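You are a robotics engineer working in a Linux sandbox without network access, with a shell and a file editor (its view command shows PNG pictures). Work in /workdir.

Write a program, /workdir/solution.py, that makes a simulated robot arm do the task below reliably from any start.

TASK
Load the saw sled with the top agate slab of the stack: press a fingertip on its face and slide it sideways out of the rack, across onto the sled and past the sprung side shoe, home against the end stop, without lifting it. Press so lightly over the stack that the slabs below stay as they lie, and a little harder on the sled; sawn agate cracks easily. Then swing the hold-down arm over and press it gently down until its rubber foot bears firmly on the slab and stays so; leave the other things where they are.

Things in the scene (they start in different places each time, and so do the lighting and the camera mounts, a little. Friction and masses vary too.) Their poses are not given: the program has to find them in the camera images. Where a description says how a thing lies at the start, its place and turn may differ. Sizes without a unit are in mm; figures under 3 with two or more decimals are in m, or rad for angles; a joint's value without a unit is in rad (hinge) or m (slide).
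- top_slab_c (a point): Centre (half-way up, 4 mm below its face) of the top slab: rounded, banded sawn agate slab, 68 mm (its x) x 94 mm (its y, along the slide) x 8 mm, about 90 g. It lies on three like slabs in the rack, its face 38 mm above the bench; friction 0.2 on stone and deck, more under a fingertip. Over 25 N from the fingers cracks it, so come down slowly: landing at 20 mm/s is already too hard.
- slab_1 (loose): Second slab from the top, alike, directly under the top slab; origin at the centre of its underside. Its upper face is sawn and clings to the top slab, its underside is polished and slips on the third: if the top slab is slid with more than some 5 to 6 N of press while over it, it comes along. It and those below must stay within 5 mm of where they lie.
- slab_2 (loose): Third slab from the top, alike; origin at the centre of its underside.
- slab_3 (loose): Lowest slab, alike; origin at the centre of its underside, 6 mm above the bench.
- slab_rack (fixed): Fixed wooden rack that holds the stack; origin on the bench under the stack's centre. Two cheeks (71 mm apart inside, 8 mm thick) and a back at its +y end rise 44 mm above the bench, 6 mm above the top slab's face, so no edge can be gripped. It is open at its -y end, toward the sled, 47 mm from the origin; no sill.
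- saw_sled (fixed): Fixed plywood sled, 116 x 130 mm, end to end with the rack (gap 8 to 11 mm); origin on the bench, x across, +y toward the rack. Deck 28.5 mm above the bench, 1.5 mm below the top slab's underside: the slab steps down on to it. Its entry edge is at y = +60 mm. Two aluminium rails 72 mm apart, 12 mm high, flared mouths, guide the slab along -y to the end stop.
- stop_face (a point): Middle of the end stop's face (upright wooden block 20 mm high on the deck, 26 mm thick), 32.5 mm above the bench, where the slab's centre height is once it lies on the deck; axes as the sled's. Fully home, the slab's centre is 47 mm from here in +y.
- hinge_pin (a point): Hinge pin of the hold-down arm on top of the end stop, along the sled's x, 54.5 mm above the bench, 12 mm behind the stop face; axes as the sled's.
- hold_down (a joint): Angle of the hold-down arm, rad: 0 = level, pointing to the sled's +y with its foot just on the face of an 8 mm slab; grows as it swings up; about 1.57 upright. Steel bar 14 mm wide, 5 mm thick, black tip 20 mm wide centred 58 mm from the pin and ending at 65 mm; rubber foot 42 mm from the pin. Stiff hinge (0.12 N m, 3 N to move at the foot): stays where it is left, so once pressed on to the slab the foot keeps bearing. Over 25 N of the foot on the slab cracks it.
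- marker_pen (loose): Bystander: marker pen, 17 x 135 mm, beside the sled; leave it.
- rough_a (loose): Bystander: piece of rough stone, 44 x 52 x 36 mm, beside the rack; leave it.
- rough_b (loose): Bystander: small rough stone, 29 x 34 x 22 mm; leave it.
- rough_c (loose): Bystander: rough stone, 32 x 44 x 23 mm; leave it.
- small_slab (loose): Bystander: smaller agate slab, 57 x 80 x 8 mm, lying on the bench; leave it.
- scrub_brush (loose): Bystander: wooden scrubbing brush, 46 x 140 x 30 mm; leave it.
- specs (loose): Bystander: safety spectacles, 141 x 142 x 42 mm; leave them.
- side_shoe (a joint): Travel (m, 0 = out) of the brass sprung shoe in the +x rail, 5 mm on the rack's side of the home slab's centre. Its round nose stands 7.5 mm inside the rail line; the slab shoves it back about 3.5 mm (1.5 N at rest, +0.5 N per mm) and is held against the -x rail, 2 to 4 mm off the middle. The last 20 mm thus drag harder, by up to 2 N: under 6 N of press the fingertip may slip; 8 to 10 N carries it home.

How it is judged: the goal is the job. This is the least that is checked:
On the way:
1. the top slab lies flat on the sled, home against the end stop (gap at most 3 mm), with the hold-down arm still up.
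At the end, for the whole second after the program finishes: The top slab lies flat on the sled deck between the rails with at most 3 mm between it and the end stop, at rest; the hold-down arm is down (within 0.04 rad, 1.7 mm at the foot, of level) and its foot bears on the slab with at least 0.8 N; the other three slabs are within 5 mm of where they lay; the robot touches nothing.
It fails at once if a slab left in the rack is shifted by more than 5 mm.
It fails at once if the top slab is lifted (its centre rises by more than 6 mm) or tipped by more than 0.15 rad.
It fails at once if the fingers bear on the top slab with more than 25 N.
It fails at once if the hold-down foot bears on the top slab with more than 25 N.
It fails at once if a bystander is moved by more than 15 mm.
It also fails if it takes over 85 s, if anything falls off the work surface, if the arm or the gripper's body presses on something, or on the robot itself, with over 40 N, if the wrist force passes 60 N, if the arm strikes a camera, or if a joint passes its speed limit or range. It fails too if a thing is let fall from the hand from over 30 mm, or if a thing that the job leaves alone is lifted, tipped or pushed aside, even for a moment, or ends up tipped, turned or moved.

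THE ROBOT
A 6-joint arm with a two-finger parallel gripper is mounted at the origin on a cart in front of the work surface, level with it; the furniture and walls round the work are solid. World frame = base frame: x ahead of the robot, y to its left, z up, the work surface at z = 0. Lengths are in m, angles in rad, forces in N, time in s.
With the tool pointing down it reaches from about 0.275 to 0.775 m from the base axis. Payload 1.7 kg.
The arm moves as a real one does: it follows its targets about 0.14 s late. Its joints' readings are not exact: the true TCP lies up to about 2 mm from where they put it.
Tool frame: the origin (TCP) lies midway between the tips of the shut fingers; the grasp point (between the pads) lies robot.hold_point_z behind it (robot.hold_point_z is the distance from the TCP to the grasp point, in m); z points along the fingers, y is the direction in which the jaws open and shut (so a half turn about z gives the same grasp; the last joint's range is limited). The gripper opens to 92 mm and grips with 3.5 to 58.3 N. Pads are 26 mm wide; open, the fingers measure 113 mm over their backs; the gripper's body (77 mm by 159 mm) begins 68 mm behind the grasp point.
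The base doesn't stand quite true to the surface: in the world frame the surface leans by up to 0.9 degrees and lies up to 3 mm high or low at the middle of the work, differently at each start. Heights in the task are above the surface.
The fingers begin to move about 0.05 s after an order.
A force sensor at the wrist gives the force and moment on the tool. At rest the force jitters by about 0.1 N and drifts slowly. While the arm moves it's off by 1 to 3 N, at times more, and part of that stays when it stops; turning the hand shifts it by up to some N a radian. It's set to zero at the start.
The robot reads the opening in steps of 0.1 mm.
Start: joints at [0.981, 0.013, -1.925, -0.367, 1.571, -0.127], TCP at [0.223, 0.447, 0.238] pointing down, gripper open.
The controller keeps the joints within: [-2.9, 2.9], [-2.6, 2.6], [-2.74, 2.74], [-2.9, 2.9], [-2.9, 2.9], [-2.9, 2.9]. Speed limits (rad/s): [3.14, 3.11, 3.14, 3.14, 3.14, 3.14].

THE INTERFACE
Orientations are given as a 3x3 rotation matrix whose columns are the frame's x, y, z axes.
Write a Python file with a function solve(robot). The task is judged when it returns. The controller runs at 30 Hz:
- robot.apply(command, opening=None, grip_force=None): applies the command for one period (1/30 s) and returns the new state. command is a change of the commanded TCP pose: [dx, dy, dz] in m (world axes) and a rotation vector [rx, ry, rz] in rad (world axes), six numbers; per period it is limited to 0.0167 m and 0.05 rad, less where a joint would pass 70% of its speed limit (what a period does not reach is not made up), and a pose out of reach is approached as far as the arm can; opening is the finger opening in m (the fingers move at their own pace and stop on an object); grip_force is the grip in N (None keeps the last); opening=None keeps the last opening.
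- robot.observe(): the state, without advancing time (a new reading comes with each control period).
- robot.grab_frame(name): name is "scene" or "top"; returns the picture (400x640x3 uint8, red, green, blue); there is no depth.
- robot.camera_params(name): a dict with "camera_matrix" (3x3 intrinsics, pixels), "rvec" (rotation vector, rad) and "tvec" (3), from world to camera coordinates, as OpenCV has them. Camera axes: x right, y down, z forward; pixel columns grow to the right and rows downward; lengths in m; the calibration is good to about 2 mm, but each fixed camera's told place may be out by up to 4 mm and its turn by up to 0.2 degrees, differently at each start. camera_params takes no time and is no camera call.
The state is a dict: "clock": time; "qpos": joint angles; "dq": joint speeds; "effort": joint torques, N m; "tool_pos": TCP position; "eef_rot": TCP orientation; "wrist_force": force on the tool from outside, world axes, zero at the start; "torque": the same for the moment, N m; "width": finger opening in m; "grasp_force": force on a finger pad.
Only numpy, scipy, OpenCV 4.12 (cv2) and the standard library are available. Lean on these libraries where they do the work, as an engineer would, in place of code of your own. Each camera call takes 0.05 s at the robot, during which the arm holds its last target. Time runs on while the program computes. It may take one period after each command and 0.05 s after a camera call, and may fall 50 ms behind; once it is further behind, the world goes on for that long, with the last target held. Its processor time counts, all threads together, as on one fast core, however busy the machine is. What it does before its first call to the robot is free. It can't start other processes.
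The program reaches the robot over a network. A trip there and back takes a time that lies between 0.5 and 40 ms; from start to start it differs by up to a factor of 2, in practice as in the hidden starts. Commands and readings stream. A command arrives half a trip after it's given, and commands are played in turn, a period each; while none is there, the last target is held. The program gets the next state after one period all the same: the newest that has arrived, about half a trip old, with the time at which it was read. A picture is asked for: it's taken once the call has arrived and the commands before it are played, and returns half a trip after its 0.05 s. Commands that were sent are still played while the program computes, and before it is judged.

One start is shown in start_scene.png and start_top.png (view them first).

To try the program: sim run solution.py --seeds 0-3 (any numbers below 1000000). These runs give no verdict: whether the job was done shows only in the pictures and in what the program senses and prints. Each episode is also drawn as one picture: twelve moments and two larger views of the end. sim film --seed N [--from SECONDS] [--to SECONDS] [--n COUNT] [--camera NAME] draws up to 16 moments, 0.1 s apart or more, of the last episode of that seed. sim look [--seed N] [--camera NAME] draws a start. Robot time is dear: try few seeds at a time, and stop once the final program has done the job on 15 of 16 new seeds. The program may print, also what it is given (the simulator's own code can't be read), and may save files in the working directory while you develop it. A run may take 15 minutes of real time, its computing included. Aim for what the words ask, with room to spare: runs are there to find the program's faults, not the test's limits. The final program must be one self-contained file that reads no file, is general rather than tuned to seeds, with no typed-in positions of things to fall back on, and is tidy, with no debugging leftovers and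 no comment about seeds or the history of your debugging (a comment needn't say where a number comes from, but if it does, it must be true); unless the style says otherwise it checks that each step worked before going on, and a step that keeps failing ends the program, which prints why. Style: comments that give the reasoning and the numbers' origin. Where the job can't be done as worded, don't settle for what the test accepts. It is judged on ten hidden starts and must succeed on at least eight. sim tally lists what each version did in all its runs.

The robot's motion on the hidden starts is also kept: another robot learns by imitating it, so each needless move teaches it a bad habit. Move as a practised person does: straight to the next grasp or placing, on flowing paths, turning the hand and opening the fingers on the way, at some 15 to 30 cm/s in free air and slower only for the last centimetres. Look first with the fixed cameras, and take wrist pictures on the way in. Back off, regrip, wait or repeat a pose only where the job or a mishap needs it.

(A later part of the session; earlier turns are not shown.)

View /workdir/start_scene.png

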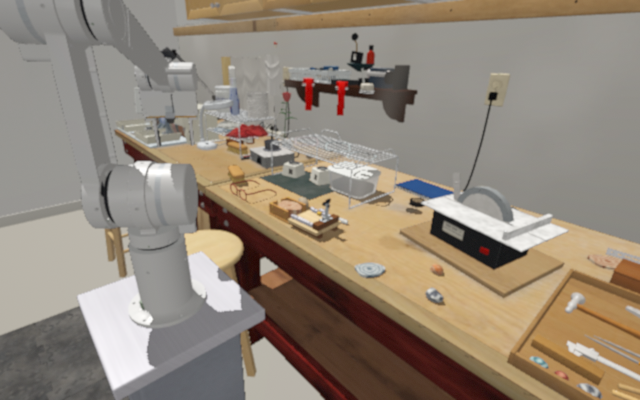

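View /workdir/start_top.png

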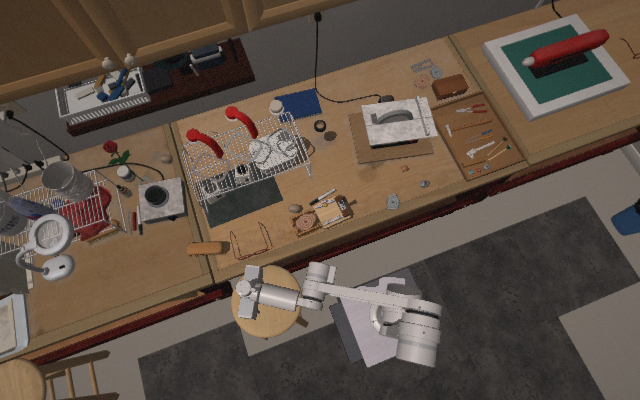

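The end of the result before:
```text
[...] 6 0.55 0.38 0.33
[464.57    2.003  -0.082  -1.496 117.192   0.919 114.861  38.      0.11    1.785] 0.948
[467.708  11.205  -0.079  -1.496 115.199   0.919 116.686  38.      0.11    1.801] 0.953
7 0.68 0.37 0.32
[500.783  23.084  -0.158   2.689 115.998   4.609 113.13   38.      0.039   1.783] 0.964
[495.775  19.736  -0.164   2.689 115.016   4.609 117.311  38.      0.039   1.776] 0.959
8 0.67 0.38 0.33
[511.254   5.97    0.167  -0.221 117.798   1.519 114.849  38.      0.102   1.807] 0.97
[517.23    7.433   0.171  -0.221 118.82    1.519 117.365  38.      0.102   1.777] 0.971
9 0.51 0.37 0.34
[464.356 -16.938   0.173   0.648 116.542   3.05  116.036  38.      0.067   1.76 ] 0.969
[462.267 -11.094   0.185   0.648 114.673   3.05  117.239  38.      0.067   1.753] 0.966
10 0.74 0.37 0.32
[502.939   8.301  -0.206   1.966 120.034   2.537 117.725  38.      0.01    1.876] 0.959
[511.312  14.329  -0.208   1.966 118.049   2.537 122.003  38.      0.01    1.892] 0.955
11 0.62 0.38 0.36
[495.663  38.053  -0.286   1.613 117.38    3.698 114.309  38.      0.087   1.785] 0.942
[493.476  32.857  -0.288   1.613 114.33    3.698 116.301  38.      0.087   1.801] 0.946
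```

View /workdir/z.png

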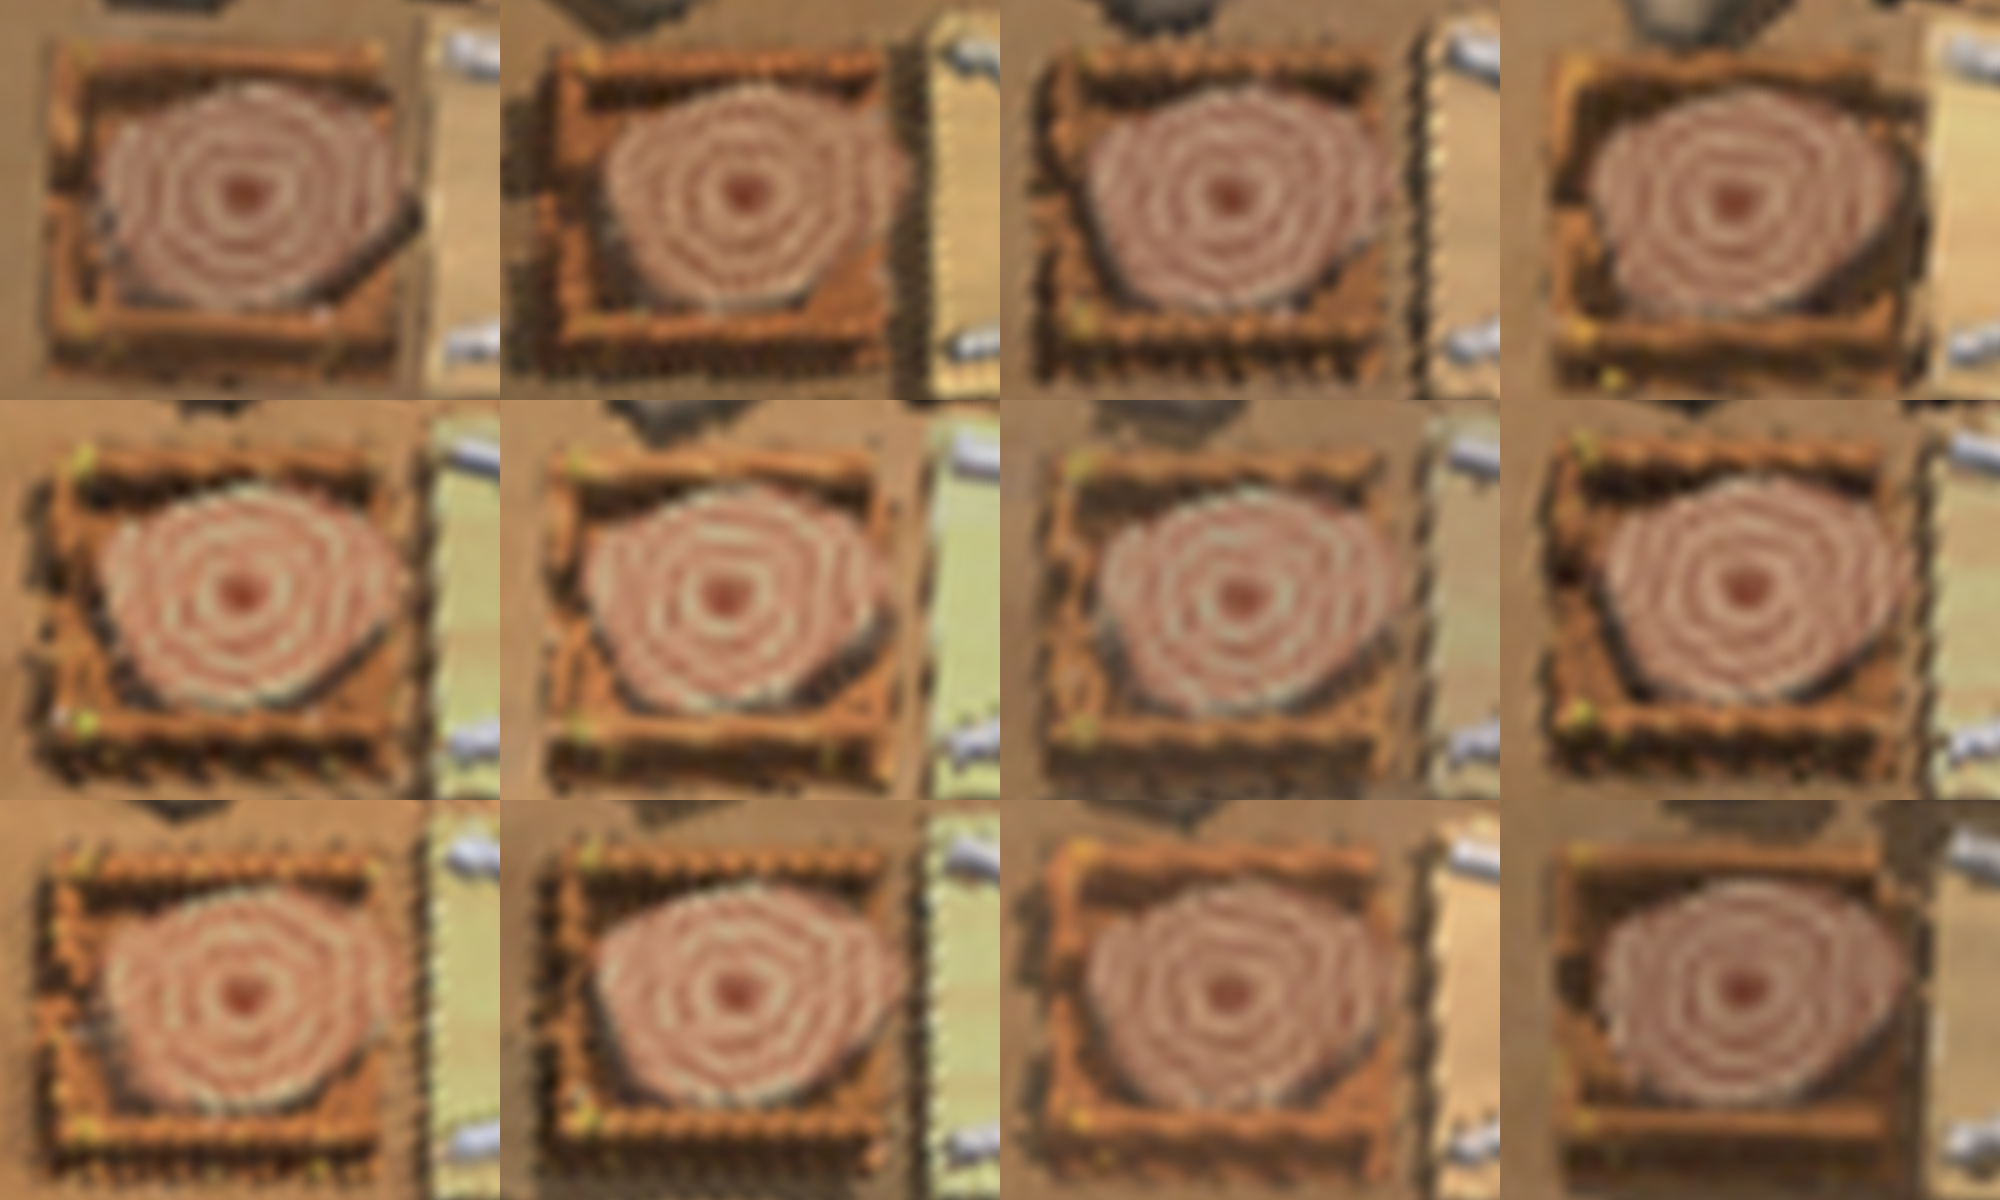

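```bash
cd /workdir; mkdir -p logs; cat > exp_tail.py <<'E'

import pickle,time
def locate(robot):
    top=Camera(robot.grab_frame('top'),robot.camera_params('top'));sc=Camera(robot.grab_frame('scene'),robot.camera_params('scene'))
    s,x,y,yaw=search_fixture(top)
    p=dict(x=x,y=y,yaw=yaw,rack_x=0,rack_y=RACK_Y,slab_x=0,slab_y=RACK_Y,slab_z=38,slab_yaw=0,arm=1.8)
    a=ModelView(top,SLAB_IN_RACK,p,.7);a.refine(['x','y','yaw'],5);a.refine(list(STEP),4)
    b=ModelView(sc,SLAB_IN_RACK,a.pose,1.);b.refine(['x','y'],5);b.refine(['x','y','yaw','arm','rack_y','slab_y'],3)
    H=np.diag([0,0,1/2.**2]);g=np.zeros(3)
    for v,sg in((a,3.),(b,2.2)):
        q=np.array([v.pose['x'],v.pose['y'],0]);r=q+[0,0,35]-v.camera.place;r/=np.linalg.norm(r);W=(np.eye(3)-np.outer(r,r))/sg**2
        H=H+W;g+=W@q
    o=np.linalg.solve(H,g);print(o,a.pose,b.pose)
    return o,(a.pose['yaw']+b.pose['yaw'])/2,a.pose
def solve(robot):
    o,yaw,p=locate(robot);R=rot('z',yaw)
    st=robot.observe();cmd=R.T@(st['tool_pos']/MM-o);log=[];ph=[0]
    def step(t,dr=np.zeros(3)):
        nonlocal cmd,st
        st=robot.apply(np.r_[R@(t-cmd)*MM,dr],opening=0.,grip_force=20);cmd=np.array(t,float)
        log.append(np.r_[st['clock'],ph[0],cmd,R.T@(st['tool_pos']/MM-o),R.T@st['wrist_force'],R.T@st['torque'],st['qpos'],st['dq'],st['effort']])
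        return R.T@st['wrist_force']
    def hold(n): return np.mean([step(cmd) for _ in range(n)][-4:],0)
    def line(t,T):
        a=cmd.copy();n=int(T*30)
        for i in range(1,n+1): s=i/n;step(a+(np.array(t)-a)*(3*s*s-2*s**3))
    goal=R@np.array([[0,1,0],[1,0,0],[0,0,-1.]]);dr=Rotation.from_matrix(goal@st['eef_rot'].T).as_rotvec()
    a=cmd.copy();e=np.array([0,p['slab_y'],50.]);m=e+[0,0,110];n=75;s0=0
    for i in range(1,n+1):
        s=i/n;s=10*s**3-15*s**4+6*s**5;step((1-s)**2*a+2*s*(1-s)*m+s*s*e,dr*(s-s0));s0=s
    ph[0]=1;hold(20)
    ph[0]=2
    for i in range(40): step(cmd+[0,-.8,0])
    hold(15)
    for i in range(40): step(cmd+[0,.8,0])
    f0=hold(15);ph[0]=3
    while step(cmd-[0,0,4/30])[2]-f0[2]<2.5 and cmd[2]>28: pass
    ph[0]=4;hold(20)
    for dz in(.2,.2,-.2,-.2): step(cmd+[0,0,dz]);hold(12)
    ph[0]=5
    for i in range(30): f=step(cmd)-f0; cmd_z=np.clip((f[2]-3)*.015,-.1,.1); step(cmd+[0,0,cmd_z])
    pickle.dump(robot.grab_frame('scene'),open('logs/im.pkl','wb'))
    ph[0]=6;dz=0
    while cmd[1]>HOME_Y-6:
        F=3 if cmd[1]>30 else 9
        f=step(cmd+[0,-.6,dz])-f0;dz=np.clip((f[2]-F)*.015,-.15,.15)
    ph[0]=7;hold(15);line(cmd+[0,1,15],1);hold(15)
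    np.save(f'logs/e{int(o[0]*10)}.npy',log)
E
cat vision.py exp_tail.py > exp.py; sim run exp.py --seeds 0; ls logs pics; python3 -c "import matplotlib"
```

```text
seed 0: ran (23.89 s, 0.46 s of it while the program computed)
  peaks (forces smoothed over 0.04 s; joint_speed as a share of its limit): {'wrist_N': 15.21, 'joint_speed': 0.36}
  printed:
    [ 4.80093846e+02 -6.11233706e+01  4.19940056e-01] {'x': np.float64(479.84020166002074), 'y': np.float64(-61.55730325519329), 'yaw': np.float64(-0.28749376817139033), 'rack_x': np.float64(1.7782617177161266), 'rack_y': np.float64(115.72605497267557), 'slab_x': np.float64(2.9415995375642106), 'slab_y': np.float64(113.89406162892833), 'slab_z': 38, 'slab_yaw': np.float64(0.0711731850140222), 'arm': np.float64(1.8124194307018284)} {'x': np.float64(481.61681811891367), 'y': np.float64(-59.68096703030476), 'yaw': np.float64(-0.2967608520834331), 'rack_x': np.float64(1.7782617177161266), 'rack_y': np.float64(121.518159573723), 'slab_x': np.float64(2.9415995375642106), 'slab_y': np.float64(119.50335594121076), 'slab_z': 38, 'slab_yaw': np.float64(0.0711731850140222), 'arm': np.float64(1.7811847847067437)}
seed 0 drawn, picture: /workdir/pics/film_13_0.png
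1 run
logs:
e4800.npy
im.pkl

pics:
film_13_0.png
look_1.png
Traceback (most recent call last):
  File "<string>", line 1, in <module>
    import matplotlib
ModuleNotFoundError: No module named 'matplotlib'
```

View /workdir/pics/film_13_0.png

```bash
cd /workdir; cat > plot.py <<'E'
import numpy as np,cv2
COL=[(0,0,220),(0,150,0),(220,0,0),(0,150,200),(200,0,200),(150,150,0)]
def panel(t,ys,name,w=1800,h=260,lim=None,ph=None):
    im=np.full((h,w,3),255,np.uint8);ys=np.atleast_2d(ys);lo,hi=lim or (ys.min(),ys.max()+1e-6)
    X=lambda v:50+(v-t[0])/(t[-1]-t[0])*(w-60);Y=lambda v:h-15-(v-lo)/(hi-lo)*(h-25)
    st=10**np.floor(np.log10((hi-lo)/4));st*=[s for s in(1,2,5,10) if (hi-lo)/st/s<11][0]
    for v in np.arange(np.ceil(lo/st)*st,hi,st): cv2.line(im,(50,int(Y(v))),(w,int(Y(v))),(220,)*3);cv2.putText(im,f"{v:.4g}",(0,int(Y(v))+4),0,.4,0)
    for v in range(int(t[0])+1,int(t[-1])+1): cv2.line(im,(int(X(v)),0),(int(X(v)),h),(230,)*3);cv2.putText(im,str(v),(int(X(v)),h-2),0,.4,0)
    if ph is not None:
        for i in np.flatnonzero(np.diff(ph)): cv2.line(im,(int(X(t[i])),0),(int(X(t[i])),h),(120,)*3)
    for y,c in zip(ys,COL): cv2.polylines(im,[np.c_[X(t),Y(y).clip(-5,h+5)].astype(np.int32)],False,c,1,cv2.LINE_AA)
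    cv2.putText(im,name,(60,16),0,.55,0);return im
E
python3 -c "
from plot import *
L=np.load('logs/e4800.npy');t=L[:,0];ph=L[:,1]
cv2.imwrite('z.png',np.vstack([panel(t,L[:,8:11].T,'F',h=450,ph=ph),panel(t,L[:,[4,7]].T,'z',lim=(32,42),ph=ph),panel(t,(L[:,5:8]-L[:,2:5]).T,'act-cmd',lim=(-2,4),ph=ph),panel(t,L[:,[3,6]].T,'y',lim=(-10,130)),panel(t,L[:,11:14].T,'M')]))"
```

View /workdir/z.png

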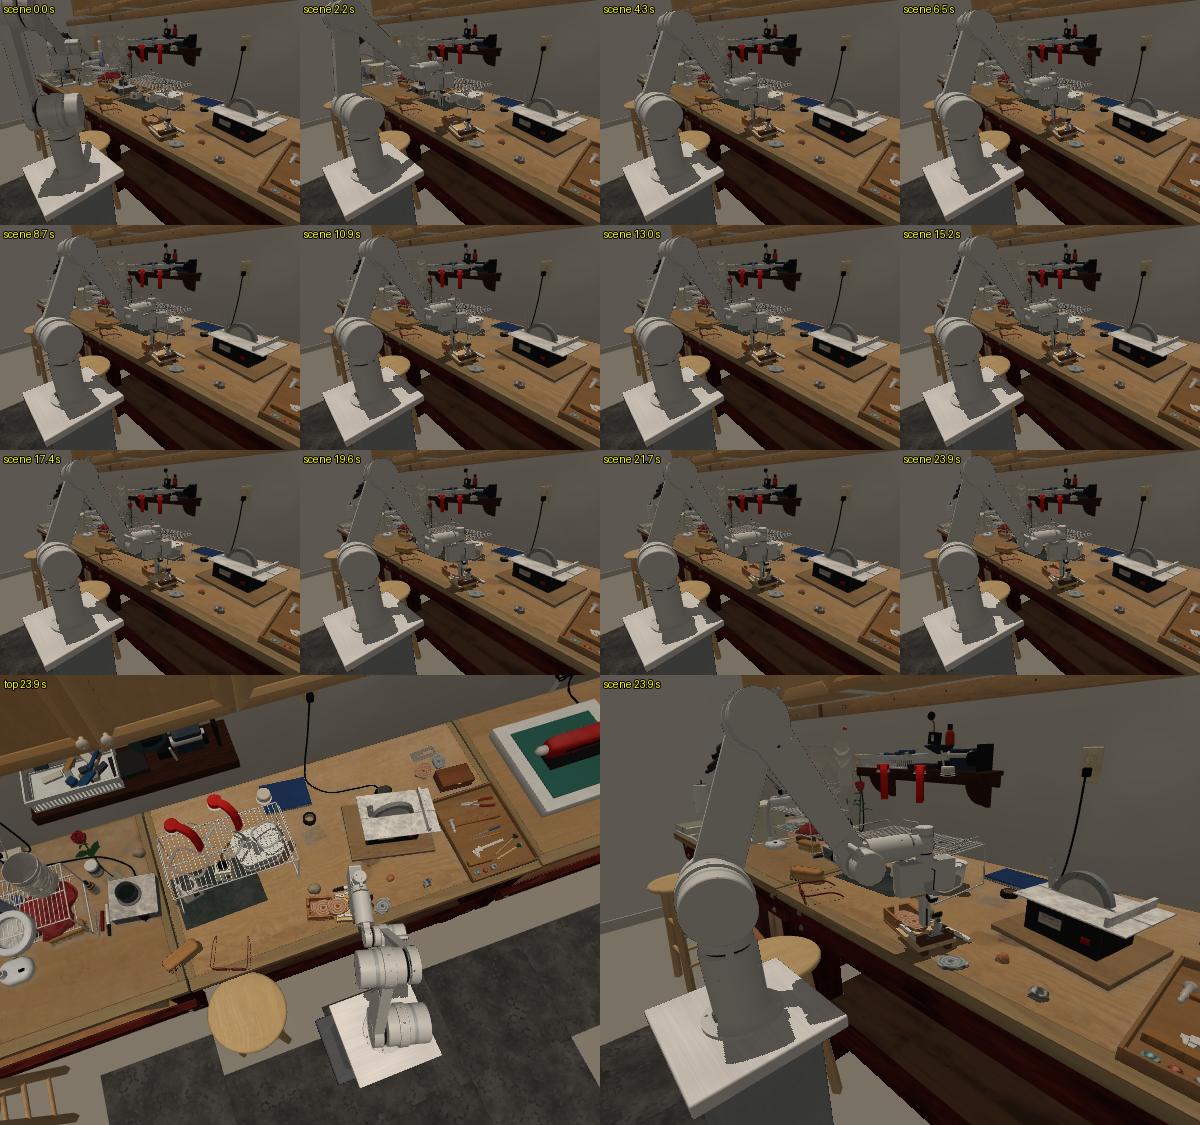

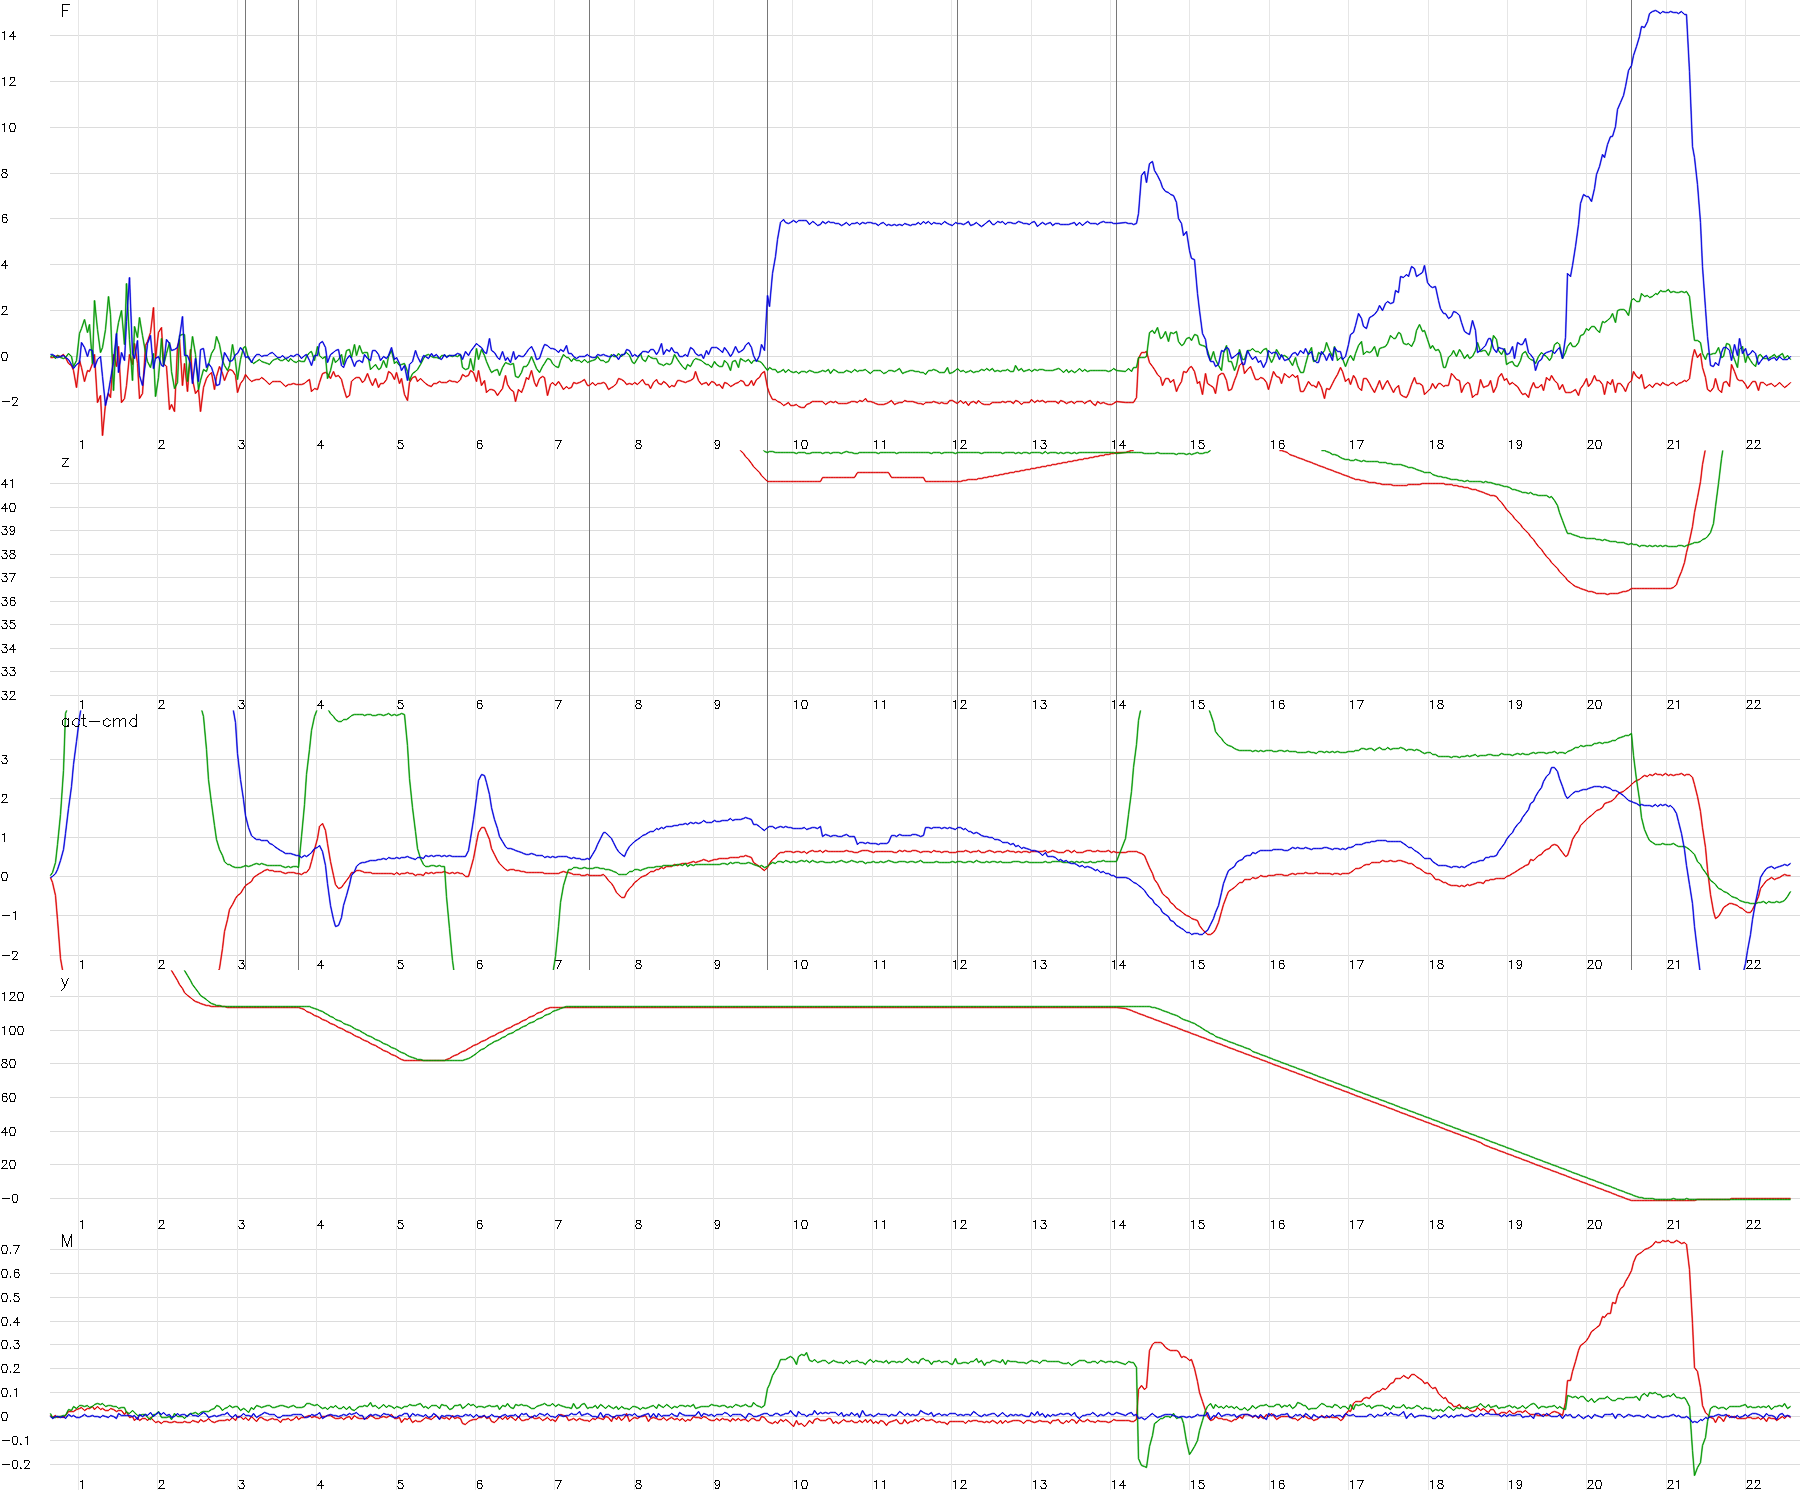

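```bash
cd /workdir; cat > kin.py <<'E'
from plot import *
from scipy.optimize import least_squares
from scipy.spatial.transform import Rotation as Ro
np.set_printoptions(precision=4,suppress=True,linewidth=200)
L=np.load('logs/e4800.npy');t=L[:,0];ph=L[:,1];q=L[:,14:20];dq=L[:,20:26];ef=L[:,26:32]
print(q[[0,40,100,300,600]])
cv2.imwrite('z.png',np.vstack([panel(t,dq.T,'dq',h=400,lim=(-.07,.07),ph=ph)]+[panel(t[80:],ef[80:,i],f'ef{i}',ph=ph[80:],h=200) for i in range(6)]))
E
python3 kin.py; sim film --seed 0 --from 20 --to 24 --n 2
```

View /workdir/z.png

```text
[[ 0.9812  0.0133 -1.926  -0.3672  1.5708 -0.1268]
 [ 0.2277  0.0157 -2.2071 -0.657   1.5708 -0.9585]
 [-0.0321  0.4763 -2.1027 -1.0096  1.5719 -1.3111]
 [-0.03    0.5036 -2.1035 -1.039   1.5719 -1.3086]
 [-0.259   0.464  -2.2141 -1.1142  1.5727 -1.5381]]
picture: /workdir/pics/part_0_0.png
```

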